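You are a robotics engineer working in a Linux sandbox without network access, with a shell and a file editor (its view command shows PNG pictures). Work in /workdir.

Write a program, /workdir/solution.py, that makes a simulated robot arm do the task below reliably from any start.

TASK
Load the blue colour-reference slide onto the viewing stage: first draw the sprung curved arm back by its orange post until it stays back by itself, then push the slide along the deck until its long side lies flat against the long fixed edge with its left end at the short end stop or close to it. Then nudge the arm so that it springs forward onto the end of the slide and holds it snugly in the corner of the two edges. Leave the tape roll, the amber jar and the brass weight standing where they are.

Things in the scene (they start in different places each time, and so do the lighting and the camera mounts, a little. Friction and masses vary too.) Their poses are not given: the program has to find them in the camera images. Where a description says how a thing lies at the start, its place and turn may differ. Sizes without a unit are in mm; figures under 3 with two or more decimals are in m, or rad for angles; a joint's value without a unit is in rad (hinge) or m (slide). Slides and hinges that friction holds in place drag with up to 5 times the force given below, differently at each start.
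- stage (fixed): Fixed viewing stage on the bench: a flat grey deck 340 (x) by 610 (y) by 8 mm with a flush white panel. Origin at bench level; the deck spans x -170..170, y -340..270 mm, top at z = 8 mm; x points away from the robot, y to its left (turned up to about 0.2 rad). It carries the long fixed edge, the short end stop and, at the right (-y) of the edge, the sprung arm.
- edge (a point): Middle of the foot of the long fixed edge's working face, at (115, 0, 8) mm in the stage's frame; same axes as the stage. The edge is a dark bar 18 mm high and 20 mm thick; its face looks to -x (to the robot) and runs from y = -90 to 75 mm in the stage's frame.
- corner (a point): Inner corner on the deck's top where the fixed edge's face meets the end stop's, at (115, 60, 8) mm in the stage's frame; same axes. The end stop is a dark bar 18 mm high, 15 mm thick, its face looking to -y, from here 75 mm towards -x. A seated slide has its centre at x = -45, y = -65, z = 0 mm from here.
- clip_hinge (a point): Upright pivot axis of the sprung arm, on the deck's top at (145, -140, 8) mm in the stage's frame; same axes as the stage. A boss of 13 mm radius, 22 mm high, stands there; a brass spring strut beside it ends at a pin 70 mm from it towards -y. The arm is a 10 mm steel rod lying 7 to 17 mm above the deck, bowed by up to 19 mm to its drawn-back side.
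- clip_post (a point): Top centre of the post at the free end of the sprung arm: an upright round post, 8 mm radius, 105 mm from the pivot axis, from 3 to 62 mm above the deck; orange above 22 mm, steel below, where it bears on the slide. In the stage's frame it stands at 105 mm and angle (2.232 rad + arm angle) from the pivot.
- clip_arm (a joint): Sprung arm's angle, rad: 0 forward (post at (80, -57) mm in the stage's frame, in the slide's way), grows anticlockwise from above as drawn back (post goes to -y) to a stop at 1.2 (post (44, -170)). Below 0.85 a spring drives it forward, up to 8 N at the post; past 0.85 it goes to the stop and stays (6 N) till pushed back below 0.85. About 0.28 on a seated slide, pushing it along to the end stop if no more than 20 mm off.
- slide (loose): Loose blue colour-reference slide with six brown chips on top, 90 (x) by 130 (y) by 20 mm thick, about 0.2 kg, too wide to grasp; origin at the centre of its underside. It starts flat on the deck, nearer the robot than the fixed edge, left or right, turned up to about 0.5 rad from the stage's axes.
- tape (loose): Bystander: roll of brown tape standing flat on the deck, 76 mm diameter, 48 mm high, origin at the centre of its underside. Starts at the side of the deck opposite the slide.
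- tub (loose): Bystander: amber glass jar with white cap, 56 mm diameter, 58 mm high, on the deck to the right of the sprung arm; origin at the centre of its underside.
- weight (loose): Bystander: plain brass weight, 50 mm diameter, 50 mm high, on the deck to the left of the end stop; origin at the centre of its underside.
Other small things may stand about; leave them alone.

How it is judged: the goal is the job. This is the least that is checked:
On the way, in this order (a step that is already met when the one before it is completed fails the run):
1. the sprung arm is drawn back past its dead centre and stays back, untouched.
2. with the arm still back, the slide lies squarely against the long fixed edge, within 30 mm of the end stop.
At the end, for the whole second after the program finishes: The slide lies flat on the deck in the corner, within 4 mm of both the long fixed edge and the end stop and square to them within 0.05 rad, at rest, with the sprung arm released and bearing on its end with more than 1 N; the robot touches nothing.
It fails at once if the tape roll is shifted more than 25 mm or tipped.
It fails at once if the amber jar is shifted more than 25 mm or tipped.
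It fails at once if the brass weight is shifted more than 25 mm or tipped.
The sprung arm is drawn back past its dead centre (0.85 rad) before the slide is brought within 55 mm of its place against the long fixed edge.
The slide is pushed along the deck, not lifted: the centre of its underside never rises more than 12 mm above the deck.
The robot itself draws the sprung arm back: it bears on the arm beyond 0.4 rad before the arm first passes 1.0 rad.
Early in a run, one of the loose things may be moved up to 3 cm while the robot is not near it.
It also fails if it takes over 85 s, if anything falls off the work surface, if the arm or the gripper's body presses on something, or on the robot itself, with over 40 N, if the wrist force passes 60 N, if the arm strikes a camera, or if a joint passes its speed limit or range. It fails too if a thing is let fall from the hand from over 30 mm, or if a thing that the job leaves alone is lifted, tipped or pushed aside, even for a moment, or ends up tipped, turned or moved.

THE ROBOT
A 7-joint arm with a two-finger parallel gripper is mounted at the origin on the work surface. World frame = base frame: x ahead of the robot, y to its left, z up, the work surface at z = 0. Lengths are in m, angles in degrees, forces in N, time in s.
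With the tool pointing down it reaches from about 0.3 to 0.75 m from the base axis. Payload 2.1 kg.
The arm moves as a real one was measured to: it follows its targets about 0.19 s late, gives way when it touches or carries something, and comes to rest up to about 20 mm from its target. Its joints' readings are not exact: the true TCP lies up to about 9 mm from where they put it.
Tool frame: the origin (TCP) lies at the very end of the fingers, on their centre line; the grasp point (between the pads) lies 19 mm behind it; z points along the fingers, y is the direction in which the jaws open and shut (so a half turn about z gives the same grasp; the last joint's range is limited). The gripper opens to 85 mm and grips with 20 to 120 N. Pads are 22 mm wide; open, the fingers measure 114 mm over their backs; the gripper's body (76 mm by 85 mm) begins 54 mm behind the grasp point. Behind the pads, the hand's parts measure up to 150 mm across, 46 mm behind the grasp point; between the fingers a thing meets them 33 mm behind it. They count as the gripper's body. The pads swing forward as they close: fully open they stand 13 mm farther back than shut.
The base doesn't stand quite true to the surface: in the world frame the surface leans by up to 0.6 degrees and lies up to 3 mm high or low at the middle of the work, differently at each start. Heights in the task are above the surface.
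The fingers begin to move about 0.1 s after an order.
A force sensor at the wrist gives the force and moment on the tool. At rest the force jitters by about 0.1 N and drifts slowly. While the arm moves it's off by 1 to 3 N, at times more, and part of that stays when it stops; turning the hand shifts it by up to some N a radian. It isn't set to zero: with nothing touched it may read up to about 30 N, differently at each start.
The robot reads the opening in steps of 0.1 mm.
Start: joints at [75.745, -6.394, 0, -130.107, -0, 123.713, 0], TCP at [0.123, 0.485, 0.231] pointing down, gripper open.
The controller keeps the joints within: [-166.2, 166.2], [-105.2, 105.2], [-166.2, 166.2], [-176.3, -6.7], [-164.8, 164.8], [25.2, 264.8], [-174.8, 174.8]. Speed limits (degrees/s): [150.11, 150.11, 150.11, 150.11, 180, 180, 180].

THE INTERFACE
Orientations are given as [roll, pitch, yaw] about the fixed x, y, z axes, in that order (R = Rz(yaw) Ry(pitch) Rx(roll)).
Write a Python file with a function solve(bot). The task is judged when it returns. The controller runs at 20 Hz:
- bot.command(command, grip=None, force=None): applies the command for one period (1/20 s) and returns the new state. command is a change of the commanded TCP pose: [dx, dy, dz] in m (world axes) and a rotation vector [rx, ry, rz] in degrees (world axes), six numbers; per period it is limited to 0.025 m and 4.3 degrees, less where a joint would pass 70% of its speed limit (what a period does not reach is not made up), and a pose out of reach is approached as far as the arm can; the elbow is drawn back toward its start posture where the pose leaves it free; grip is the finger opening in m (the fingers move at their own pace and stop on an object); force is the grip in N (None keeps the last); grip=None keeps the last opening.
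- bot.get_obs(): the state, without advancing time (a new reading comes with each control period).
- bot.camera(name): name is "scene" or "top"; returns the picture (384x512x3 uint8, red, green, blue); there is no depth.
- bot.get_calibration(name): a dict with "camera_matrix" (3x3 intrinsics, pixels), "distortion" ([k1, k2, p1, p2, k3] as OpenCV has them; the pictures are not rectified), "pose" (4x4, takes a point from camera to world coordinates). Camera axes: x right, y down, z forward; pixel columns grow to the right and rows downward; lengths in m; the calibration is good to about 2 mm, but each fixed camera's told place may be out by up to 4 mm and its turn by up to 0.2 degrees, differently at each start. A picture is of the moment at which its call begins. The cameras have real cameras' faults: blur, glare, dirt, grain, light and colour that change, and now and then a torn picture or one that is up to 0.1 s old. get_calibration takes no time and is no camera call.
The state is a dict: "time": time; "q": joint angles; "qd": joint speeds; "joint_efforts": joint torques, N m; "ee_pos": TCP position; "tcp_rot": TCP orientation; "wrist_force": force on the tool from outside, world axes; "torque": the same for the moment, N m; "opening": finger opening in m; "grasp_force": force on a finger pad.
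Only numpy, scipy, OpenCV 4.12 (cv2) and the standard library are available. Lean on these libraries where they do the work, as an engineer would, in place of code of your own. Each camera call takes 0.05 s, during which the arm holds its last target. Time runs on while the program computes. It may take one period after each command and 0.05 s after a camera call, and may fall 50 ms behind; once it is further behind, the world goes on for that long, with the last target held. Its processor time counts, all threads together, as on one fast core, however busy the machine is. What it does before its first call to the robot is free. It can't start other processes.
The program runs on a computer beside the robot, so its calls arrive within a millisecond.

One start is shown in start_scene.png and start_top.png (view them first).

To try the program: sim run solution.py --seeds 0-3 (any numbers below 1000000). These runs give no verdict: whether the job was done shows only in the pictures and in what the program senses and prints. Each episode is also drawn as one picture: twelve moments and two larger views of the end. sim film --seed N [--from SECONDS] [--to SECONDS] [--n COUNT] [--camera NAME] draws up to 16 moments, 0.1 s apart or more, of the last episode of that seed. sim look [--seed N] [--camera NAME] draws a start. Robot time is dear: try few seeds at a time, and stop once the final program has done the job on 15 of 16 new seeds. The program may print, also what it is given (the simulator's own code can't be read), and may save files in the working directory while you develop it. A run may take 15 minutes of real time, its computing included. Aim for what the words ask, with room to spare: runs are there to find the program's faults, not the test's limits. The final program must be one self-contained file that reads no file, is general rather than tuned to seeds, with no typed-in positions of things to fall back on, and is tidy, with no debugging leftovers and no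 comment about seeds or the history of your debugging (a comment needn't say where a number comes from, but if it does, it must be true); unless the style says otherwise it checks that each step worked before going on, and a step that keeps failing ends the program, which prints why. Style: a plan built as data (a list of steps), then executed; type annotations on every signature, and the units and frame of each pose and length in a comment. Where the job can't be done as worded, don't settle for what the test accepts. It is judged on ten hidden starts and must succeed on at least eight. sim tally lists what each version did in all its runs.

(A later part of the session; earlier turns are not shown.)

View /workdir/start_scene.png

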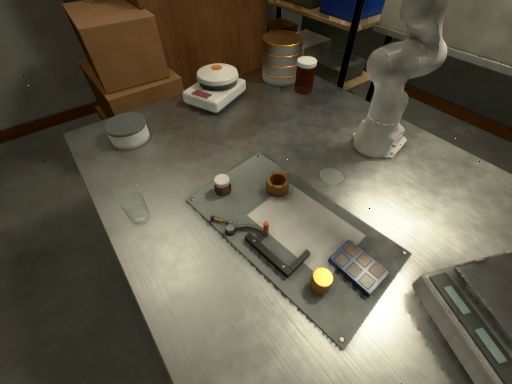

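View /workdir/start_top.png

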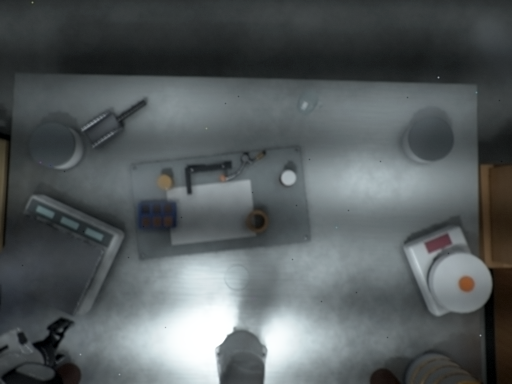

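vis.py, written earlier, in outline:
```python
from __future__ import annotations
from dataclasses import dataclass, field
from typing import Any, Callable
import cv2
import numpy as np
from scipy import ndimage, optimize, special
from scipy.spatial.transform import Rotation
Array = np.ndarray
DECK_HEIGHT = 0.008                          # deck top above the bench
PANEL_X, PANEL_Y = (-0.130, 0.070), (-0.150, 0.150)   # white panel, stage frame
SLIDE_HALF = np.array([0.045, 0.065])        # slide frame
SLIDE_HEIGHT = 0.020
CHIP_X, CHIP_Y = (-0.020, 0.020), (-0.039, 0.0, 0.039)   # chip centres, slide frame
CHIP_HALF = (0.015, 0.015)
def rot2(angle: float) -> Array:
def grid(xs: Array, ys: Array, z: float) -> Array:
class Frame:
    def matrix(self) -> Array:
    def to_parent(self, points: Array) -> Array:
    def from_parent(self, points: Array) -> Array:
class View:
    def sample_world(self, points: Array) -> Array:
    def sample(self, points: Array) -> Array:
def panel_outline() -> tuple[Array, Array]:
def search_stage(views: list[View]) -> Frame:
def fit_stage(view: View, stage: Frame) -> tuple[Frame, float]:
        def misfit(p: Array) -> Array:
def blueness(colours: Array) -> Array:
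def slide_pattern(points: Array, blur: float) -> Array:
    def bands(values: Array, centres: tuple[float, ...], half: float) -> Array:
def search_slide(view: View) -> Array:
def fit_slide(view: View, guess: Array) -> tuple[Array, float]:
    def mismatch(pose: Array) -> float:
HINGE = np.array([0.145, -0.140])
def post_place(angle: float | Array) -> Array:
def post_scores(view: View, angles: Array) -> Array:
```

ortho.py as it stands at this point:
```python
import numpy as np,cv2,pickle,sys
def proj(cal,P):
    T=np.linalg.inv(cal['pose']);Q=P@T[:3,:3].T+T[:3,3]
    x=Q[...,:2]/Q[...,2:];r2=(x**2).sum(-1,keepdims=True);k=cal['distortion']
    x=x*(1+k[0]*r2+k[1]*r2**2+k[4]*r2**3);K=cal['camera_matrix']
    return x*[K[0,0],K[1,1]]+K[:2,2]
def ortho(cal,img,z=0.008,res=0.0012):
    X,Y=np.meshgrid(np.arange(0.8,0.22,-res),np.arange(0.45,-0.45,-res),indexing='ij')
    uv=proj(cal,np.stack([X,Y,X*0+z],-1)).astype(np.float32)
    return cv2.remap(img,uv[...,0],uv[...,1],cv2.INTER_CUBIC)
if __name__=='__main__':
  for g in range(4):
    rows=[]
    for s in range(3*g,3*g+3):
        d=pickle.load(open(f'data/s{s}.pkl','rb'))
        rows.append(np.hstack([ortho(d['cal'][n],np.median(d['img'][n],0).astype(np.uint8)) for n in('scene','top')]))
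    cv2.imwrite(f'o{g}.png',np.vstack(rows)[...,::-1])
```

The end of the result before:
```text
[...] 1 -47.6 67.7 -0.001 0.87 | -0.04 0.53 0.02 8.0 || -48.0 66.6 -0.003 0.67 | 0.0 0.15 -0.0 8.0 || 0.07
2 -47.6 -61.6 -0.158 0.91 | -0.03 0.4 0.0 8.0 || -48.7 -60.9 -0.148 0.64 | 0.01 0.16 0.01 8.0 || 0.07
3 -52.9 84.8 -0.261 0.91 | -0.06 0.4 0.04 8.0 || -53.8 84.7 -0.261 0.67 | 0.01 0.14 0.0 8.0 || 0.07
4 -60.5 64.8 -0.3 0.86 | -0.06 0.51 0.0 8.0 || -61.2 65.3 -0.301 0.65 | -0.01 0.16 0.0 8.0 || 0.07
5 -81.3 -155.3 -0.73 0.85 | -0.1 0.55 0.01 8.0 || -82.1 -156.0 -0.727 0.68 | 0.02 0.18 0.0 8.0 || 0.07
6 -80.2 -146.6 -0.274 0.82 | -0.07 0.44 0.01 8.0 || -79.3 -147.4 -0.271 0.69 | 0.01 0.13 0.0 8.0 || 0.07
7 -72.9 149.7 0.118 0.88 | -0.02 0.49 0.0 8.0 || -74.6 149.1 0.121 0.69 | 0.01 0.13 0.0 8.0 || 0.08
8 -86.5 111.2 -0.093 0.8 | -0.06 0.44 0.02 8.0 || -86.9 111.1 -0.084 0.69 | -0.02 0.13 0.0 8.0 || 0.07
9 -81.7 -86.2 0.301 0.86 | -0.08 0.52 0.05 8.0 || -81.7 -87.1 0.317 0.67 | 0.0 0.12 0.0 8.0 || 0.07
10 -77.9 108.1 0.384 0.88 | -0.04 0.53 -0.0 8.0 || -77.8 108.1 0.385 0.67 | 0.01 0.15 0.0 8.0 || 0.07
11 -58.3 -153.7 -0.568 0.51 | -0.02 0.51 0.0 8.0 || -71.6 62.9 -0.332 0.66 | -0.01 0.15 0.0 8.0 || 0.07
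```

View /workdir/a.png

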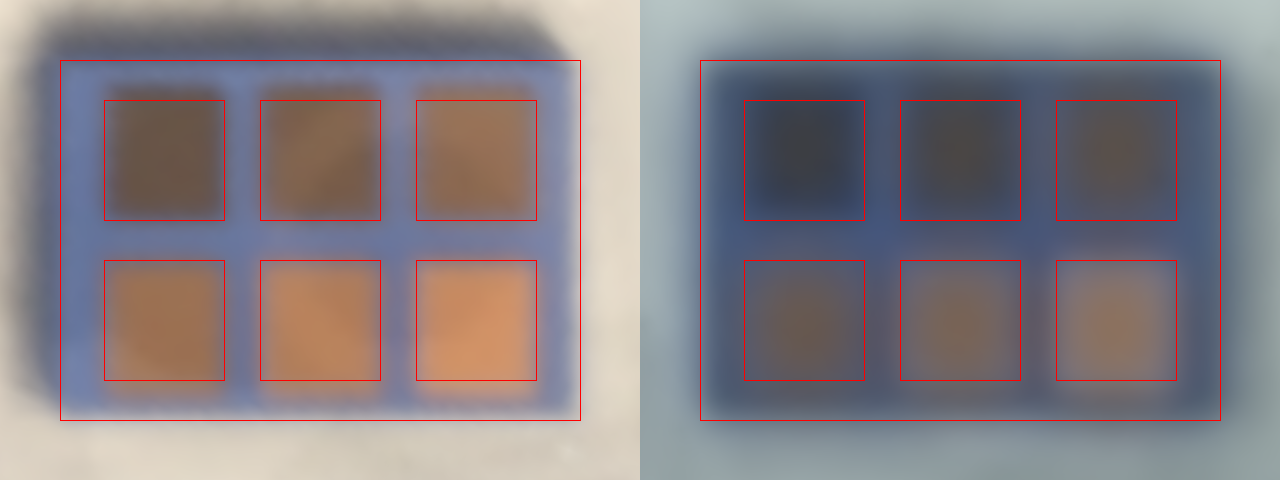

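```bash
cd /workdir; time sim look --seed 100 --camera top; ls -la pics; python3 -c "
import cv2,glob
for f in glob.glob('pics/*'):print(f,cv2.imread(f).shape)"
```

```text
picture: /workdir/pics/look_1.png
total 224
drwxr-xr-x 2 agent agent   4096 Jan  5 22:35 .
drwxr-xr-x 4 agent agent   4096 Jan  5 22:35 ..
-rw-r--r-- 1 agent agent 217174 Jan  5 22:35 look_1.png
pics/look_1.png (384, 512, 3)

real	0m2.140s
user	0m0.020s
sys	0m0.008s
```

```bash
cd /workdir; mkdir -p looks; for s in $(seq 100 147); do f=$(sim look --seed $s --camera top | awk '{print $2}'); mv $f looks/t$s.png; done
sed -i 's/^CHIP_X, CHIP_Y = .*/CHIP_X, CHIP_Y = (-0.022, 0.022), (-0.0395, 0.0, 0.0395)   # chip centres, slide frame/; s/^CHIP_HALF = .*/CHIP_HALF = (0.017, 0.015)/' vis.py
cat > t3.py <<'E'
from vis import *
import pickle
cals=[pickle.load(open(f'data/s{s}.pkl','rb'))['cal']['top'] for s in range(12)]
print(np.array([c['pose'][:3,3] for c in cals]).round(3).T)
ims=[]
for s in range(100,148):
    im=cv2.imread(f'looks/t{s}.png')[...,::-1].astype(np.float32);best=None
    for c in cals[:6]:
        v=View('top',c,.004,im);v.stage,q=fit_stage(v,search_stage([v]))
        if best is None or q>best[0]:best=q,v
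    q,v=best;p,r=fit_slide(v,search_slide(v))
    print(s,(v.stage.origin[:2]*1e3).round(),round(v.stage.yaw,2),round(q,2),(p[:2]*1e3).round(),round(p[2],2),round(r,2))
    o=v.sample(grid(np.arange(.2,-.2,-.0025),np.arange(.3,-.37,-.0025),.02));o=np.clip(o*120/o.mean(),0,255).astype(np.uint8)
    cv2.putText(o,str(s),(2,12),0,.45,(255,255,0));ims.append(o)
cv2.imwrite('a.png',np.vstack([np.hstack(ims[i:i+6]) for i in range(0,48,6)])[...,::-1])
E
python3 t3.py
```

View /workdir/a.png

```text
[[ 0.48   0.475  0.473  0.476  0.473  0.474  0.511  0.457  0.5    0.481
   0.509  0.467]
 [-0.064 -0.047 -0.038 -0.05  -0.058 -0.046 -0.064 -0.066 -0.037 -0.044
  -0.06  -0.051]
 [ 1.21   1.231  1.232  1.231  1.238  1.221  1.225  1.214  1.224  1.233
   1.242  1.237]]
100 [572. 104.] -0.14 0.86 [-45. 163.] 0.19 0.72
101 [586.  42.] 0.02 0.87 [-83. 157.] 0.2 0.73
102 [454.  96.] -0.03 0.9 [-65. 145.] 0.46 0.7
103 [589. -96.] 0.15 0.85 [ -46. -197.] -0.15 0.72
104 [551.  12.] -0.16 0.89 [ -88. -197.] -0.05 0.75
105 [587.  -8.] -0.02 0.82 [ -40. -161.] 0.18 0.74
106 [ 527. -150.] -0.01 0.87 [ -27. -186.] 0.03 0.75
107 [539.  84.] 0.12 0.8 [-86.  87.] 0.23 0.72
108 [557.  70.] -0.09 0.87 [ -98. -238.] -0.0 0.78
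109 [569. 135.] -0.09 0.85 [   4. -180.] -0.33 0.72
110 [495.  57.] -0.01 0.83 [-97. 113.] 0.19 0.74
111 [573.  76.] 0.06 0.86 [-82. -71.] 0.39 0.72
112 [594.  28.] -0.22 0.9 [ -73. -105.] -0.1 0.78
113 [579. -17.] 0.02 0.93 [ -11. -138.] -0.2 0.72
114 [ 543. -117.] 0.06 0.87 [  -8. -209.] -0.31 0.76
115 [578.  92.] 0.14 0.8 [-40.  95.] -0.35 0.71
116 [562. 121.] 0.2 0.82 [ -5. 179.] 0.05 0.74
117 [498.   0.] -0.06 0.81 [ -13. -171.] -0.49 0.7
118 [539.  44.] -0.1 0.86 [-71. 100.] 0.72 0.75
119 [528.   1.] -0.15 0.94 [-52.  38.] -0.35 0.71
120 [551.  61.] 0.06 0.86 [-38. 113.] 0.03 0.71
121 [533.  13.] 0.04 0.87 [-80. -90.] 0.42 0.7
122 [582.  50.] -0.07 0.98 [ -64. -225.] -0.34 0.73
123 [611.  19.] -0.14 0.87 [-52.  88.] -0.13 0.71
124 [566. -46.] 0.1 0.91 [  -5. -177.] 0.39 0.72
125 [612. -34.] -0.11 0.84 [-65. 178.] 0.46 0.8
126 [587. 131.] 0.22 0.84 [   9. -145.] 0.32 0.71
127 [498.  97.] 0.13 0.88 [-72.  86.] -0.09 0.73
128 [607. 110.] -0.05 0.91 [-29. -99.] 0.59 0.7
129 [542.  17.] 0.2 0.99 [ -55. -229.] -0.27 0.73
130 [ 506. -146.] -0.04 0.95 [ -98. -246.] 0.21 0.74
131 [580. -45.] -0.13 0.96 [-53.  46.] -0.09 0.7
132 [479. 119.] 0.16 0.86 [-76. 121.] 0.39 0.75
133 [571.  14.] 0.05 0.85 [-95. -33.] 0.31 0.69
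134 [541. -37.] 0.1 0.75 [-84. 135.] -0.18 0.69
135 [567.  56.] 0.19 0.79 [-84. 125.] 0.02 0.73
136 [578. -26.] -0.05 0.94 [-57. 123.] 0.02 0.69
137 [ 530. -164.] 0.08 0.93 [-72.  41.] -0.44 0.74
138 [532.   0.] 0.18 0.97 [-61. -68.] -0.41 0.69
139 [510.  66.] -0.18 0.87 [-42.  84.] 0.04 0.7
140 [532.  85.] -0.12 0.74 [-113.   74.] 0.02 0.77
141 [526. -66.] -0.14 0.87 [ -25. -132.] -0.53 0.71
142 [608.   8.] 0.18 0.65 [-52. 111.] -0.12 0.74
143 [566. -90.] 0.07 0.65 [-104.  131.] -0.16 0.72
144 [541.  -5.] -0.15 0.93 [ -75. -148.] 0.44 0.39
145 [491. -48.] -0.11 0.9 [-79. 182.] 0.37 0.73
146 [524. -12.] -0.07 0.85 [-72. 148.] 0.3 0.72
147 [594.  73.] 0.05 0.83 [-79. 102.] 0.36 0.73
```

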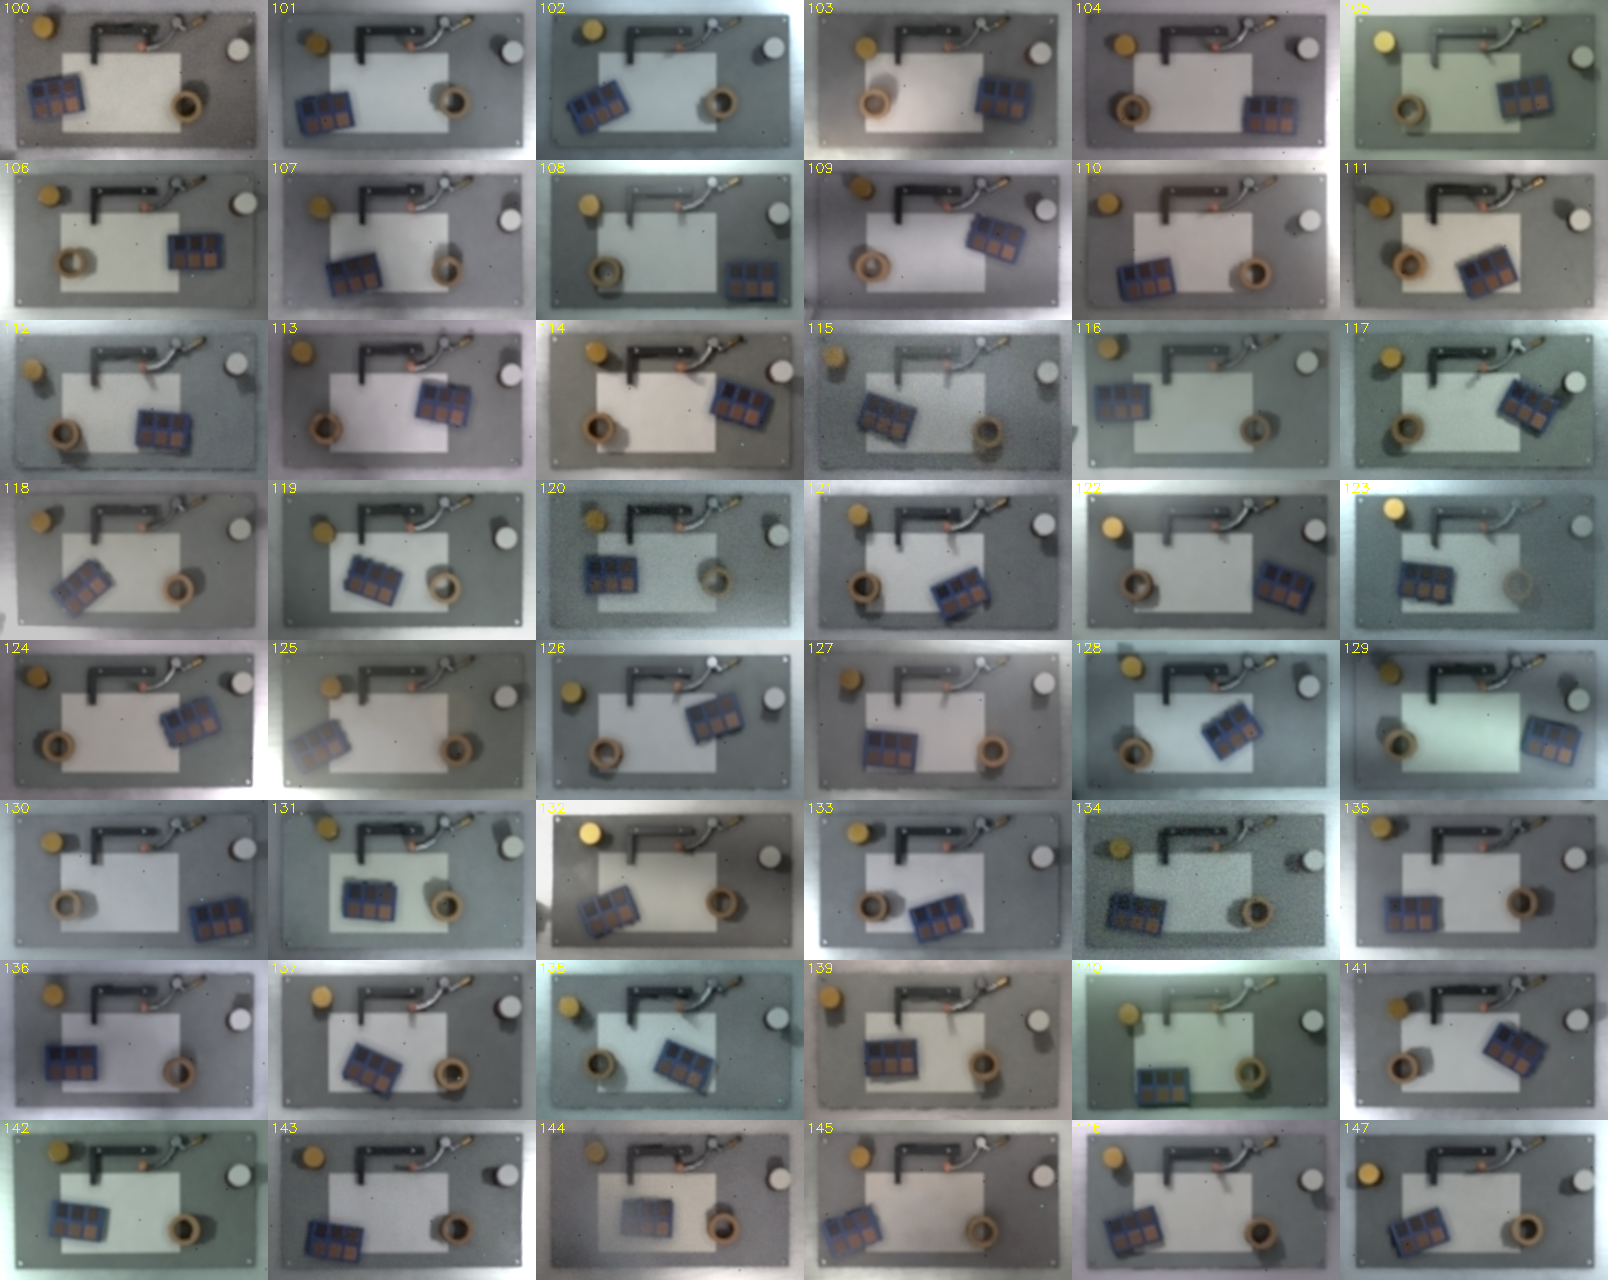

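```bash
cd /workdir; cp vis.py exp1.py; cat >> exp1.py <<'E'
import pickle,time
def solve(bot):
    V=[View(n,bot.get_calibration(n),b,np.median([bot.camera(n) for i in range(3)],0).astype(np.float32)) for n,b in(('scene',.002),('top',.004))]
    f=search_stage(V)
    for v in V: v.stage,q=fit_stage(v,f)
    S=Frame((V[0].stage.origin+V[1].stage.origin)/2,(V[0].stage.yaw+V[1].stage.yaw)/2)
    st={'p':np.array([0.123,0.485,0.231]),'y':75.745};L=[]
    def step(p,y,tag):
        o=bot.command([*(p-st['p']),0,0,y-st['y']],grip=0);st['p']=p;st['y']=y
        L.append([o['time'],tag,*S.from_parent(p),*S.from_parent(o['ee_pos']),*(o['wrist_force']@S.matrix()),*o['tcp_rot'],y]);return o
    def mv(p,y,T,tag,hold=15):
        p0,y0=st['p'],st['y'];p=S.to_parent(p);n=int(T*20)
        for i in range(1,n+hold+1):
            u=min(1,i/n);u=u*u*(3-2*u);o=step(p0+(p-p0)*u,y0+(y-y0)*u,tag)
        return o
    def fix(p,tag,n=30):
        p=S.to_parent(p);o=bot.get_obs()
        for i in range(n):o=step(st['p']+.1*(p-o['ee_pos']),st['y'],tag)
    def probe(d,tag,v=.02):
        d=S.matrix()@d;f0=bot.get_obs()['wrist_force']
        for i in range(100):
            o=step(st['p']+d*v/20,st['y'],tag)
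            if (o['wrist_force']-f0)@d<-10:break
        for i in range(10):step(st['p'],st['y'],tag)
    Y=90+np.degrees(S.yaw)
    mv([.08,.025,.12],Y,2.2,0);mv([.08,.025,.035],Y,.8,1);fix([.08,.025,.035],2)
    probe([0,0,-1],3);z=L[-1][7]
    fix([.08,.025,z+.007],4);probe([1,0,0],5);fix([.08,.025,z+.007],6);probe([0,1,0],7);fix([.08,.025,z+.007],8)
    c=S.from_parent(st['p']);mv(c+[0,0,.1],Y,.7,9);mv([-.2,.025,.15],Y-90,1.4,10)
    im=[bot.camera(n) for n in('scene','top')]
    pickle.dump((np.array(L),im),open(f'/workdir/data/e_{S.origin[0]:.3f}.pkl','wb'))
E
sim run exp1.py --seeds 0-1; ls data pics; python3 -c "import matplotlib; print(1)"
```

```text
seed 0: ran (24.42 s, 0.07 s of it while the program computed)
  peaks (forces smoothed over 0.04 s; joint_speed as a share of its limit): {'wrist_N': 12.11, 'joint_speed': 0.54}
seed 1: ran (24.27 s, 0.07 s of it while the program computed)
  peaks (forces smoothed over 0.04 s; joint_speed as a share of its limit): {'wrist_N': 12.32, 'joint_speed': 0.47}
seed 0 drawn, picture: /workdir/pics/film_14_0.png
seed 1 drawn, picture: /workdir/pics/film_14_1.png
2 run
data:
e_0.516.pkl
e_0.593.pkl
s0.pkl
s1.pkl
s10.pkl
s11.pkl
s2.pkl
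s3.pkl
s4.pkl
s5.pkl
s6.pkl
s7.pkl
s8.pkl
s9.pkl

pics:
film_14_0.png
film_14_1.png
look_1.png
Traceback (most recent call last):
  File "<string>", line 1, in <module>
    import matplotlib; print(1)
    ^^^^^^^^^^^^^^^^^
ModuleNotFoundError: No module named 'matplotlib'
```

```bash
cd /workdir; python3 -c "
import pickle,numpy as np
np.set_printoptions(suppress=True,linewidth=200,precision=1)
for f,k in(('0.516',3),('0.593',8)):
  L,im=pickle.load(open(f'data/e_{f}.pkl','rb'))
  for r in L[::k]:print('%.2f %d'%(r[0],r[1]),r[2:5]*1e3,r[5:8]*1e3,r[8:11]-L[0,8:11],np.array([r[11]%360-180,r[12],r[13]-r[14]]))
"
```

View /workdir/pics/film_14_0.png

```text
0.42 0 [-471.5  370.9  222.8] [-472.2  370.7  220.7] [0. 0. 0.] [-0.   0.3 -0. ]
0.57 0 [-459.5  363.3  220.6] [-471.9  370.7  220.6] [-0.6  0.3 -0.2] [ 0.   0.3 -0.1]
0.72 0 [-434.9  347.9  216. ] [-465.3  367.7  218.1] [-1.5  0.1  0.1] [ 0.1  0.6 -0.6]
0.88 0 [-399.7  325.9  209.5] [-443.2  356.7  211.4] [-1.3  0.7 -0.5] [ 0.2  1.4 -0.8]
1.02 0 [-356.2  298.6  201.3] [-405.8  337.7  204.1] [ 0.5  1.6 -0.2] [ 0.3  1.7 -0.9]
1.18 0 [-306.4  267.3  192. ] [-359.5  310.6  196.9] [-0.1  0.  -0.1] [ 0.3  1.7 -1.1]
1.32 0 [-252.3  233.4  182. ] [-308.5  277.6  189.1] [-1.   0.3 -0.3] [ 0.4  1.6 -1.2]
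1.48 0 [-196.2  198.2  171.5] [-255.2  241.   180.5] [ 0.3  0.9 -0.2] [ 0.6  1.3 -1.2]
1.62 0 [-140.  163.  161.] [-202.9  202.5  173.1] [0.5 1.3 1.3] [ 0.8  0.6 -1.2]
1.77 0 [-86.  129.1 151. ] [-152.5  162.2  164.1] [-0.5  0.6 -0.5] [ 0.6 -0.  -0.9]
1.93 0 [-36.2  97.9 141.7] [-104.2  125.2  155.5] [ 0.9  0.2 -0.2] [ 0.5 -0.3 -0.8]
2.08 0 [  7.4  70.5 133.5] [-57.4  94.5 148. ] [ 0.2 -0.3 -0.2] [ 0.6 -0.6 -0.8]
2.23 0 [ 42.5  48.5 127. ] [-12.6  67.9 140. ] [-0.2 -0.4  0.4] [ 0.3 -0.6 -0.8]
2.38 0 [ 67.1  33.1 122.4] [ 27.3  44.3 131. ] [-0.1 -0.7 -0.1] [-0.3 -0.2 -0.8]
2.52 0 [ 79.2  25.5 120.2] [ 57.4  27.4 122.4] [ 0.1 -0.7 -0.2] [-0.8  0.4 -0.7]
2.67 0 [ 80.  25. 120.] [ 74.3  18.8 116. ] [ 0.8 -0.2 -0.6] [-0.9  0.8 -0.7]
2.83 0 [ 80.  25. 120.] [ 79.4  19.4 113.2] [ 0.2  0.  -0.2] [-0.8  0.8 -0.7]
2.98 0 [ 80.  25. 120.] [ 79.8  23.3 113.1] [ 0.   0.3 -0. ] [-0.7  0.4 -0.4]
3.12 0 [ 80.  25. 120.] [ 80.   25.3 112.6] [ 0.1  0.3 -0.4] [-0.6  0.  -0.4]
3.27 0 [ 80.  25. 120.] [ 80.3  25.3 112. ] [-0.   0.1 -0. ] [-0.5 -0.1 -0.2]
3.42 1 [ 80.   25.  116.3] [ 80.6  24.9 111.4] [-0.2 -0.  -0. ] [-0.5 -0.1 -0. ]
3.58 1 [ 80.   25.  100.3] [ 80.2  25.1 110.2] [-0.2  0.1  0.1] [-0.3 -0.3  0.2]
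3.73 1 [80.  25.  77.5] [ 77.8  25.4 103.8] [-0.7 -0.1  0.6] [ 0.3 -0.4  0.2]
3.88 1 [80.  25.  54.7] [77.3 24.8 86.3] [0.3 0.5 0.7] [ 0.6 -0.1  0.2]
4.03 1 [80.  25.  38.7] [77.2 23.8 61.2] [-0.4  0.6 -0.2] [0.7 0.3 0.2]
4.17 1 [80. 25. 35.] [76.4 23.  38.8] [ 0.1 -0.3 -0.8] [0.9 0.6 0.3]
4.33 1 [80. 25. 35.] [75.2 22.7 28.2] [-0.4  0.1 -1.1] [1.1 0.6 0.3]
4.47 1 [80. 25. 35.] [75.5 23.3 27.5] [ 0.   0.3 -0.3] [1.1 0.3 0.2]
4.62 1 [80. 25. 35.] [75.7 23.4 27.2] [-0.1 -0.  -0.1] [1.1 0.2 0.3]
4.78 1 [80. 25. 35.] [75.8 23.3 26.9] [-0.2 -0.1 -0.1] [1.2 0.1 0.5]
4.92 2 [80.4 25.2 35.8] [75.9 23.3 26.6] [-0.1  0.1 -0.1] [1.2 0.1 0.7]
5.08 2 [81.6 25.7 38.3] [76.5 23.4 26.8] [-0.1 -0.1 -0.4] [1.1 0.1 0.8]
5.22 2 [82.5 26.1 40.7] [78.4 24.1 28.1] [ 0.1 -0.1 -0. ] [0.9 0.1 0.8]
5.38 2 [82.8 26.3 42.6] [80.5 24.9 30.2] [-0.1  0.4 -0. ] [0.7 0.  0.8]
5.53 2 [82.4 26.3 43.8] [81.7 25.4 32.1] [-0.  -0.1  0. ] [ 0.5 -0.   0.8]
5.67 2 [81.9 26.1 44.5] [82.3 25.7 33.5] [0.1 0.1 0. ] [ 0.4 -0.1  0.8]
5.83 2 [81.1 25.9 44.8] [82.7 25.8 34.4] [-0.   0.1 -0.2] [ 0.3 -0.1  0.8]
5.97 2 [80.3 25.6 45. ] [82.9 25.8 34.8] [-0.   0.1 -0.1] [ 0.3 -0.1  0.8]
6.12 2 [79.4 25.4 45. ] [82.9 25.8 35. ] [-0.1  0.2 -0.2] [ 0.3 -0.1  0.8]
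6.28 2 [78.5 25.2 45. ] [82.9 25.8 35. ] [-0.   0.2 -0.2] [ 0.3 -0.1  0.8]
6.42 3 [77.9 25.  44. ] [83.  25.8 35.1] [-0.1  0.2 -0.4] [ 0.3 -0.1  0.8]
6.58 3 [77.9 25.  41. ] [82.9 25.9 35.1] [-0.   0.2 -0.2] [ 0.3 -0.1  0.8]
6.72 3 [77.9 25.  38. ] [82.3 25.8 34.5] [0.2 0.3 0. ] [ 0.4 -0.1  0.8]
6.88 3 [77.9 25.  35. ] [80.8 25.5 33.4] [-0.1  0.2  0.1] [ 0.6 -0.1  0.8]
7.03 3 [77.9 25.  32. ] [79.1 25.1 32.1] [-0.  -0.  -0.2] [ 0.8 -0.1  0.8]
7.17 3 [77.9 25.  29. ] [77.6 24.8 30.8] [-0.3  0.4  0.1] [ 0.9 -0.1  0.8]
7.33 3 [77.9 25.  26. ] [76.7 24.6 28.7] [ 0.2  0.2 -0. ] [ 1.1 -0.1  0.8]
7.47 3 [77.9 25.  23. ] [76.6 24.5 25.8] [ 0.1  0.2 -0.1] [ 1.1 -0.1  0.8]
7.62 3 [77.9 25.  20. ] [76.4 24.4 22.4] [-0.1  0.3 -0.4] [ 1.1 -0.   0.8]
7.78 3 [77.9 25.  17. ] [76.3 24.3 19.2] [-0.   0.4 -0.1] [ 1.1 -0.   0.8]
7.92 3 [77.9 25.  14. ] [76.1 24.3 16.2] [-0.1  0.4  0.2] [ 1.1 -0.   0.8]
8.07 3 [77.9 25.  11. ] [76.  24.2 13.2] [ 0.1  0.5 -0. ] [ 1.1 -0.   0.8]
8.22 3 [77.9 25.   8. ] [75.8 24.2 10.3] [-0.2  0.1  0.3] [ 1.1 -0.   0.8]
8.38 3 [77.9 25.   5. ] [75.6 24.1  7.3] [-0.1 -0.2 -0.1] [ 1.1 -0.   0.8]
8.53 3 [77.9 25.   2. ] [75.6 24.   4.5] [-4.3 -0.7 10. ] [ 1.  -0.   0.8]
8.68 3 [77.9 25.   2. ] [75.6 24.   4.6] [-3.  -0.6  5.2] [ 1.  -0.   0.8]
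8.82 3 [77.9 25.   2. ] [75.6 24.   4.6] [-2.9 -0.6  6.2] [ 1.  -0.   0.8]
8.97 3 [77.9 25.   2. ] [75.6 24.   4.6] [-2.8 -0.7  6.7] [1.  0.  0.8]
9.12 4 [78.8 25.2  3.4] [75.6 24.   4.6] [-2.9 -0.5  7.1] [1.  0.  0.8]
9.28 4 [80.1 25.5  5.5] [75.6 24.   4.6] [-2.7 -0.4  6.4] [1.  0.  0.8]
9.43 4 [81.4 25.8  7.6] [75.6 24.1  4.6] [-2.5 -0.5  5.2] [1.  0.  0.8]
9.57 4 [82.7 26.   9.6] [75.7 24.1  4.7] [-3.  -0.6  4.3] [1.  0.  0.8]
9.72 4 [84.  26.3 11.7] [75.8 24.1  4.7] [-3.7 -0.8  3.6] [1.  0.  0.8]
9.88 4 [85.2 26.6 13.7] [77.2 24.4  5.7] [-0.3  0.1 -0.1] [ 0.9 -0.   0.8]
10.03 4 [85.7 26.7 15.2] [80.6 25.2  8. ] [-0.3  0.4 -0.6] [ 0.5 -0.1  0.8]
10.18 4 [85.3 26.6 16.1] [82.5 25.6  9.3] [0.1 0.3 0.1] [ 0.3 -0.2  0.8]
10.32 4 [84.5 26.4 16.7] [82.8 25.6  9.6] [-0.1  0.1 -0. ] [ 0.3 -0.2  0.8]
10.47 4 [83.7 26.2 17.3] [82.8 25.7  9.6] [0.1 0.  0. ] [ 0.3 -0.2  0.8]
10.62 5 [85.4 26.1 17.5] [82.8 25.7  9.5] [-0.   0.1  0. ] [ 0.3 -0.2  0.8]
10.78 5 [88.4 26.1 17.5] [83.2 25.6  9.8] [-0.3  0.  -0. ] [ 0.3 -0.2  0.8]
10.93 5 [91.4 26.1 17.5] [85.3 25.4 11.1] [-0.1 -0.1 -0.4] [ 0.1 -0.2  0.8]
11.07 5 [94.4 26.1 17.5] [88.1 25.3 13. ] [-0.3  0.1 -0.5] [-0.2 -0.3  0.7]
11.22 5 [97.4 26.1 17.5] [91.  25.3 14.6] [-0.2  0.1 -0. ] [-0.5 -0.3  0.7]
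11.38 5 [100.4  26.1  17.5] [93.9 25.4 15.1] [-0.2 -0.1 -0.1] [-0.6 -0.4  0.6]
11.53 5 [103.4  26.1  17.5] [96.8 25.4 15. ] [-0.2  0.1 -0.2] [-0.6 -0.4  0.6]
11.68 5 [106.4  26.1  17.5] [99.7 25.4 14.7] [-0.1 -0.2  0.1] [-0.6 -0.4  0.6]
11.82 5 [109.4  26.1  17.5] [102.8  25.4  14.6] [-0.2  0.   0.1] [-0.6 -0.4  0.5]
11.97 5 [112.4  26.1  17.5] [105.8  25.4  14.6] [ 0.1 -0.1 -0.2] [-0.6 -0.3  0.5]
12.12 5 [115.4  26.1  17.5] [108.4  25.5  14.6] [-2.1  0.2  1.9] [-0.6 -0.3  0.5]
12.28 5 [118.4  26.1  17.5] [108.5  25.4  14.7] [-3.2 -0.   2. ] [-0.2 -0.3  0.4]
12.43 5 [121.4  26.1  17.5] [108.5  25.3  14.8] [-3.9  0.1  1.1] [ 0.2 -0.2  0.4]
12.57 5 [124.4  26.1  17.5] [108.6  25.3  14.9] [-5.1 -0.   2.3] [ 0.5 -0.2  0.4]
12.72 5 [127.4  26.1  17.5] [108.7  25.2  15. ] [-6.5 -0.2  2.7] [ 0.9 -0.1  0.4]
12.88 5 [130.4  26.1  17.5] [108.8  25.1  15. ] [-7.7 -0.3  3.1] [ 1.3 -0.1  0.4]
13.03 5 [133.4  26.1  17.5] [108.8  25.1  15.1] [-8.8 -0.8  3.6] [ 1.6 -0.   0.3]
13.18 5 [136.4  26.1  17.5] [108.9  25.1  15.2] [-10.2  -0.6   4.2] [2.  0.  0.3]
13.32 5 [136.4  26.1  17.5] [108.9  25.   15.3] [-11.2  -1.    4.5] [2.4 0.1 0.3]
13.47 5 [136.4  26.1  17.5] [108.9  25.   15.3] [-11.5  -0.9   4.6] [2.5 0.1 0.3]
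13.62 5 [136.4  26.1  17.5] [108.9  25.   15.3] [-11.5  -0.9   4.6] [2.5 0.1 0.3]
13.78 6 [130.6  26.1  16.8] [108.9  25.   15.3] [-11.4  -0.9   4.7] [2.5 0.1 0.3]
13.93 6 [121.9  26.1  15.7] [108.8  25.   15.2] [-10.4  -1.4   6.1] [2.5 0.1 0.4]
14.07 6 [113.3  26.1  14.6] [108.5  25.   15.1] [-7.6 -1.1  7.8] [2.5 0.2 0.4]
14.22 6 [104.8  26.1  13.6] [108.2  25.   14.9] [-4.6 -0.7  7. ] [2.2 0.1 0.5]
14.38 6 [96.3 26.1 12.6] [107.7  25.2  14.3] [-0.2 -0.3  1.8] [ 1.4 -0.   0.6]
14.53 6 [88.4 26.  12.4] [102.5  25.7   7.4] [-0.   0.3  0.3] [ 1.1 -0.2  0.7]
14.68 6 [82.2 25.7 14.1] [97.2 25.6  5. ] [ 0.1  0.3 -0. ] [ 0.9 -0.2  0.7]
14.82 6 [77.7 25.6 16.1] [90.5 25.5  4.8] [-0.3  0.2  0.1] [ 1.  -0.2  0.7]
14.97 6 [75.2 25.5 18.1] [84.1 25.2  5.6] [-0.4  0.3 -0.2] [ 1.2 -0.2  0.7]
15.12 6 [74.4 25.4 19.7] [80.4 24.8  7.9] [-0.5  0.2  0.1] [ 1.3 -0.2  0.7]
15.28 7 [74.4 27.5 20. ] [79.  24.6 10.3] [ 0.  0. -0.] [ 1.2 -0.3  0.7]
15.43 7 [74.4 30.5 20. ] [78.6 25.5 11.6] [ 0.2 -0.   0.1] [ 1.1 -0.3  0.7]
15.57 7 [74.4 33.5 20. ] [78.  28.2 11.7] [ 0.  -0.3  0.1] [ 1.1 -0.3  0.7]
15.72 7 [74.4 36.5 20. ] [77.1 31.4 11.7] [0.4 0.3 0.2] [ 1.1 -0.3  0.7]
15.88 7 [74.4 39.5 20. ] [76.2 34.5 11.7] [-0.1  0.2  0. ] [ 1.1 -0.3  0.7]
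16.02 7 [74.4 42.5 20. ] [75.5 37.2 11.7] [ 0.1 -0.1  0. ] [ 1.1 -0.3  0.7]
16.18 7 [74.4 45.5 20. ] [74.7 39.9 11.7] [-0.1  0.1 -0. ] [ 1.1 -0.3  0.7]
16.32 7 [74.4 48.5 20. ] [73.9 42.6 11.7] [-0.1  0.   0.1] [ 1.1 -0.3  0.7]
16.48 7 [74.4 51.5 20. ] [73.6 43.6 11.7] [ 0.3 -1.2  0.4] [ 1.1 -0.2  0.7]
16.62 7 [74.4 54.5 20. ] [73.6 43.7 11.7] [ 0.4 -2.6  0.6] [ 1.1 -0.1  0.6]
16.77 7 [74.4 57.5 20. ] [73.6 43.8 11.8] [ 0.1 -4.   1.1] [1.1 0.  0.6]
16.93 7 [74.4 60.5 20. ] [73.6 43.9 11.8] [ 0.1 -5.5  1.5] [1.  0.1 0.6]
17.07 7 [74.4 63.5 20. ] [73.6 43.9 11.8] [-0.4 -6.8  1.9] [1.  0.2 0.5]
17.23 7 [74.4 66.5 20. ] [73.6 44.  11.9] [-0.6 -8.4  2.3] [0.9 0.4 0.5]
17.38 7 [74.4 69.5 20. ] [73.6 44.1 11.9] [-0.9 -9.6  2.6] [0.9 0.5 0.5]
17.52 7 [74.4 70.5 20. ] [73.7 44.1 12. ] [ -1.4 -10.7   3. ] [0.9 0.6 0.5]
17.68 7 [74.4 70.5 20. ] [73.7 44.1 12. ] [ -1.6 -10.8   2.8] [0.8 0.7 0.5]
17.82 7 [74.4 70.5 20. ] [73.7 44.1 12. ] [ -1.5 -10.8   2.9] [0.8 0.7 0.5]
17.98 8 [75.  68.6 20. ] [73.7 44.1 12. ] [ -1.7 -10.6   3. ] [0.8 0.7 0.5]
18.12 8 [76.9 62.8 19.9] [73.7 44.  12. ] [-2.1 -8.8  2.9] [0.8 0.7 0.5]
18.27 8 [78.8 57.1 19.7] [73.7 43.8 12. ] [-2.6 -6.7  2.7] [0.8 0.7 0.4]
18.43 8 [80.7 51.5 19.6] [73.8 43.7 12. ] [-2.8 -4.6  2.4] [0.8 0.7 0.4]
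18.57 8 [82.6 45.9 19.5] [73.8 43.6 12. ] [-1.9 -2.   0.2] [0.8 0.7 0.4]
18.73 8 [84.3 40.3 19.3] [75.4 43.3 13. ] [-0.4  0.3 -0.2] [0.7 0.7 0.4]
18.88 8 [85.3 35.  18.7] [78.8 40.9 14.7] [0.  0.5 0. ] [0.4 0.6 0. ]
19.02 8 [85.5 30.8 17.7] [80.7 35.6 15. ] [-0. -0. -0.] [ 0.4  0.6 -0.4]
19.18 8 [85.1 28.1 16.6] [82.  30.6 14.9] [-0.3  0.3  0.1] [ 0.4  0.6 -0.5]
19.32 8 [84.4 26.8 15.6] [82.8 27.8 14.9] [-0.1  0.  -0.1] [ 0.4  0.6 -0.5]
19.48 9 [83.9 26.3 16.4] [82.7 26.8 14.2] [-0.1  0.1 -0.2] [ 0.5  0.6 -0.5]
19.62 9 [83.9 26.3 34.8] [82.5 26.6 13.9] [ 0.   0.4 -0.1] [ 0.5  0.6 -0.5]
19.77 9 [83.9 26.3 65. ] [84.7 27.2 18.5] [-0.1  0.2 -1.2] [ 0.1  0.5 -0.5]
19.93 9 [83.9 26.3 95.2] [87.9 28.  39.5] [-0.3 -0.2 -0.8] [-0.2  0.4 -0.5]
20.07 9 [ 83.9  26.3 113.5] [90.  28.4 73.5] [ 0.6  0.4 -0.4] [-0.3  0.4 -0.5]
20.23 9 [ 83.9  26.3 115. ] [ 89.9  28.3 102.8] [-0.7  0.1  1.2] [-0.7  0.3 -0.6]
20.38 9 [ 83.9  26.3 115. ] [ 89.9  28.2 113.4] [-0.  -0.2  0.9] [-0.9  0.3 -0.6]
20.52 9 [ 83.9  26.3 115. ] [ 89.   28.  112.4] [ 0.1 -0.1 -0.1] [-0.8  0.3 -0.6]
20.68 9 [ 83.9  26.3 115. ] [ 88.4  27.8 111.7] [ 0.2  0.2 -0.3] [-0.7  0.3 -0.6]
20.82 9 [ 83.9  26.3 115. ] [ 88.4  27.8 111.6] [ 0.1  0.1 -0. ] [-0.7  0.3 -0.6]
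20.98 10 [ 79.7  26.2 115.5] [ 88.4  27.8 111.6] [ 0.2  0.2 -0.2] [-0.7  0.3  0.7]
21.12 10 [ 60.   26.2 117.9] [ 86.7  27.5 110.2] [0.6 0.6 0.4] [-0.5  0.3  6.6]
21.27 10 [ 27.6  26.  121.9] [ 74.9  25.6 106.3] [ 1.1  0.5 -0.1] [ 0.3  0.6 12. ]
21.43 10 [-13.1  25.8 126.9] [ 49.   25.5 106.9] [ 1.1  0.6 -0.6] [ 1.   1.2 15.7]
21.57 10 [-58.1  25.6 132.5] [ 12.1  28.9 112.8] [ 0.   1.4 -0.2] [ 0.9  1.6 18.1]
21.73 10 [-103.    25.4  138. ] [-32.6  30.6 120.7] [0.4 0.4 0.6] [ 0.8  2.  19.6]
21.88 10 [-143.7   25.2  143.1] [-79.5  29.5 128.5] [ 0.6 -0.5  0.4] [ 0.3  2.3 19.7]
22.02 10 [-176.1   25.1  147. ] [-122.8   29.7  135. ] [-0.5  0.2  0.3] [-0.2  2.1 17.6]
22.18 10 [-195.9   25.   149.5] [-158.    30.6  139.8] [-0.2  0.1 -0.4] [-0.5  1.2 13.5]
22.32 10 [-200.   25.  150.] [-182.2   28.4  143.1] [-0.3  0.3 -0.2] [-0.6  0.5  7.9]
22.48 10 [-200.   25.  150.] [-191.9   24.7  145.9] [ 0.1 -0.9  0. ] [-0.5 -0.2  5.3]
22.62 10 [-200.   25.  150.] [-193.6   23.5  146.6] [ 0.3 -0.7  0. ] [-0.5 -0.4  4.7]
22.77 10 [-200.   25.  150.] [-193.7   23.4  146.5] [ 0.7 -0.4 -0.2] [-0.5 -0.4  4.5]
22.93 10 [-200.   25.  150.] [-193.7   23.4  146.5] [ 0.6 -0.1 -0. ] [-0.5 -0.4  4.4]
0.42 0 [-373.3  564.6  222.8] [-374.1  564.8  220.7] [0. 0. 0.] [ 0.   0.3 -0. ]
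0.82 0 [-324.8  506.9  211.8] [-356.7  548.   214. ] [-1.1  1.5 -0.3] [ 0.2  1.1 -2.1]
1.22 0 [-223.   385.8  188.8] [-264.7  447.3  194.7] [-0.2  0.6 -0.1] [ 0.5  1.5 -3.4]
1.62 0 [-100.8  240.3  161. ] [-157.5  299.5  174.1] [-0.6  1.4 -0.9] [ 0.7 -0.  -3.6]
2.02 0 [  9.1 109.4 136.1] [-51.6 159.1 152.9] [-0.2 -0.1 -0.2] [ 0.1 -0.9 -3.1]
2.42 0 [ 74.   32.2 121.4] [ 41.9  51.8 126.5] [ 0.5 -1.3  0.5] [-0.8  0.6 -2. ]
2.82 0 [ 80.  25. 120.] [ 76.8  20.4 112.8] [ 0.1 -0.4  0.1] [-0.4  0.7 -0.9]
3.22 0 [ 80.  25. 120.] [ 80.1  25.5 112. ] [0.2 0.1 0.1] [-0.5  0.1 -0. ]
3.62 1 [80.  25.  93.1] [ 79.5  25.2 108.7] [ 0.4 -0.   0.4] [-0.2 -0.3  0.7]
4.02 1 [80.  25.  38.7] [76.9 25.9 59.9] [-0.2  0.3 -0.5] [ 0.8 -0.6  0.8]
4.42 1 [80. 25. 35.] [75.2 25.4 27.1] [0.1 0.  0.2] [ 1.1 -0.4  0.8]
4.82 1 [80. 25. 35.] [75.5 25.1 26.2] [0.  0.2 0.1] [ 1.1 -0.3  0.8]
5.22 2 [82.7 24.9 41. ] [78.2 24.9 28. ] [0.2 0.3 0.1] [ 0.9 -0.3  0.8]
5.62 2 [82.3 25.1 44.6] [82.2 24.7 33.2] [-0.2  0.2  0.1] [ 0.3 -0.2  0.8]
6.02 2 [80.2 25.3 45.2] [82.9 24.6 34.9] [-0.1  0.2  0. ] [ 0.2 -0.2  0.8]
6.42 3 [78.2 25.6 44.2] [82.9 24.7 35.2] [-0.2  0.1  0.1] [ 0.2 -0.2  0.8]
6.82 3 [78.2 25.6 36.2] [81.5 25.  33.9] [ 0.1  0.2 -0.2] [ 0.4 -0.3  0.8]
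7.22 3 [78.2 25.6 28.2] [77.2 25.6 30. ] [0.  0.2 0.1] [ 0.9 -0.4  0.8]
7.62 3 [78.2 25.6 20.2] [76.2 25.7 22.5] [-0.2  0.1 -0.1] [ 1.  -0.4  0.8]
8.02 3 [78.2 25.6 12.2] [75.8 25.7 14.2] [0.1 0.1 0.5] [ 1.  -0.4  0.8]
8.42 3 [78.2 25.6  4.2] [75.3 25.7  6.3] [0.1 0.1 0.4] [ 1.  -0.4  0.8]
8.82 3 [78.2 25.6 -3.8] [75.1 25.7  0.8] [-1.4  0.2  4. ] [ 1.  -0.4  0.8]
9.22 3 [ 78.2  25.6 -11.8] [75.1 25.8  0.7] [-2.2  0.4  7.6] [ 1.  -0.4  0.8]
9.62 3 [ 78.2  25.6 -16.8] [75.1 25.8  0.5] [-3.4  0.7 11.4] [ 1.  -0.4  0.8]
10.02 4 [ 78.7  25.5 -16.1] [75.  25.8  0.5] [-3.6  0.7 11.7] [ 1.  -0.4  0.8]
10.42 4 [ 82.7  24.9 -10.5] [75.1 25.8  0.5] [-3.9  0.8 11.3] [ 1.  -0.4  0.8]
10.82 4 [86.5 24.3 -4.9] [75.3 25.7  0.7] [-5.5  0.9  9. ] [ 1.  -0.4  0.8]
11.22 4 [90.2 23.7  0.5] [76.3 25.6  0.9] [-0.5  0.2  0.8] [ 0.9 -0.3  0.8]
11.62 5 [93.9 23.6  3.8] [84.3 24.4  1.1] [-0.4  0.  -0.1] [ 0.3 -0.3  0.8]
12.02 5 [101.9  23.6   3.8] [93.8 24.2  1.3] [ 0.5 -0.4 -0. ] [-0.4 -0.2  0.9]
12.42 5 [109.9  23.6   3.8] [102.3  24.1   1.5] [-0.2 -0.2  0.6] [-0.6 -0.2  0.9]
12.82 5 [117.9  23.6   3.8] [102.8  24.    1.5] [-5.   0.1  2.6] [ 0.5 -0.2  0.8]
13.22 5 [125.9  23.6   3.8] [102.8  23.9   1.9] [-8.7 -0.2  4. ] [ 1.6 -0.3  0.8]
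13.62 5 [127.9  23.6   3.8] [102.6  23.8   2. ] [-10.8   0.2   4.8] [ 2.5 -0.4  0.9]
14.02 6 [118.8  24.1   6. ] [102.6  23.8   2. ] [-10.8   0.5   4.7] [ 2.5 -0.4  0.9]
14.42 6 [100.8  25.   10.4] [102.2  23.8   1.9] [-3.7  0.4  2.3] [ 2.3 -0.4  0.9]
14.82 6 [83.7 25.9 15.1] [96.9 24.   2. ] [ 0.1 -0.1 -0.1] [ 0.9 -0.2  0.8]
15.22 6 [75.5 26.5 17.6] [82.9 24.9  7.6] [-0.2  0.1 -0.2] [ 1.  -0.2  0.7]
15.62 7 [75.  32.5 17.5] [78.3 27.4  8.6] [-0.1 -0.2 -0. ] [ 1.  -0.3  0.8]
16.02 7 [75.  40.5 17.5] [78.3 35.1  8.3] [-0.1 -0.1  0.2] [ 1.  -0.7  0.7]
16.42 7 [75.  48.5 17.5] [78.3 36.5  8.4] [ 0.1 -3.4  0. ] [ 0.9 -0.4  0.6]
16.82 7 [75.  56.5 17.5] [78.3 36.8  8.5] [-0.2 -6.6  0. ] [ 0.9 -0.   0.6]
17.22 7 [75.  64.5 17.5] [78.4 37.   8.6] [-0.1 -9.5 -0.1] [0.8 0.4 0.5]
17.62 7 [75.  65.5 17.5] [78.3 37.   8.6] [  0.  -10.4  -0.2] [0.8 0.7 0.5]
18.02 8 [75.8 59.5 17. ] [78.4 36.9  8.7] [ 0.2 -8.9 -0.1] [0.8 0.7 0.5]
18.42 8 [77.2 50.  16.1] [78.3 36.7  8.6] [ 0.3 -5.6 -0.1] [0.8 0.7 0.5]
18.82 8 [78.5 40.8 15.1] [78.3 36.4  8.6] [ 0.7 -2.1 -0.1] [0.8 0.7 0.4]
19.22 8 [79.9 31.9 14.2] [78.1 34.6  8.6] [ 0.1 -0.   0.1] [0.8 0.7 0.3]
19.62 9 [80.1 30.9 64.1] [80.9 28.6 15.9] [-0.4  0.2 -0.9] [ 0.2  0.8 -0.2]
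20.02 9 [ 80.1  30.9 114.1] [85.9 27.7 94.9] [-0.2  0.2  1. ] [-0.4  0.9 -0.3]
20.42 9 [ 80.1  30.9 114.1] [ 84.6  27.8 110.9] [ 0.2  0.2 -0.2] [-0.6  0.9 -0.3]
20.82 10 [ 76.   30.8 114.6] [ 84.5  27.8 110.6] [ 0.1 -0.2  0.1] [-0.5  0.9  1. ]
21.22 10 [ -1.6  29.2 124.6] [ 55.5  25.4 105. ] [ 0.1  0.  -0.6] [ 1.   0.6 14.9]
21.62 10 [-118.3   26.7  139.5] [-47.   21.3 122.7] [-0.8 -0.6 -0.1] [ 1.1  1.5 19.9]
22.02 10 [-195.9   25.1  149.5] [-160.    23.7  139.9] [-1.5 -0.  -0.1] [ 1.1  1.8 12.9]
22.42 10 [-200.   25.  150.] [-199.3   25.4  147.5] [-0.8 -0.1  0.3] [1.  1.  4.4]
22.82 10 [-200.   25.  150.] [-199.7   25.2  147.5] [-0.3 -0.1  0.3] [0.8 1.1 4.2]
```

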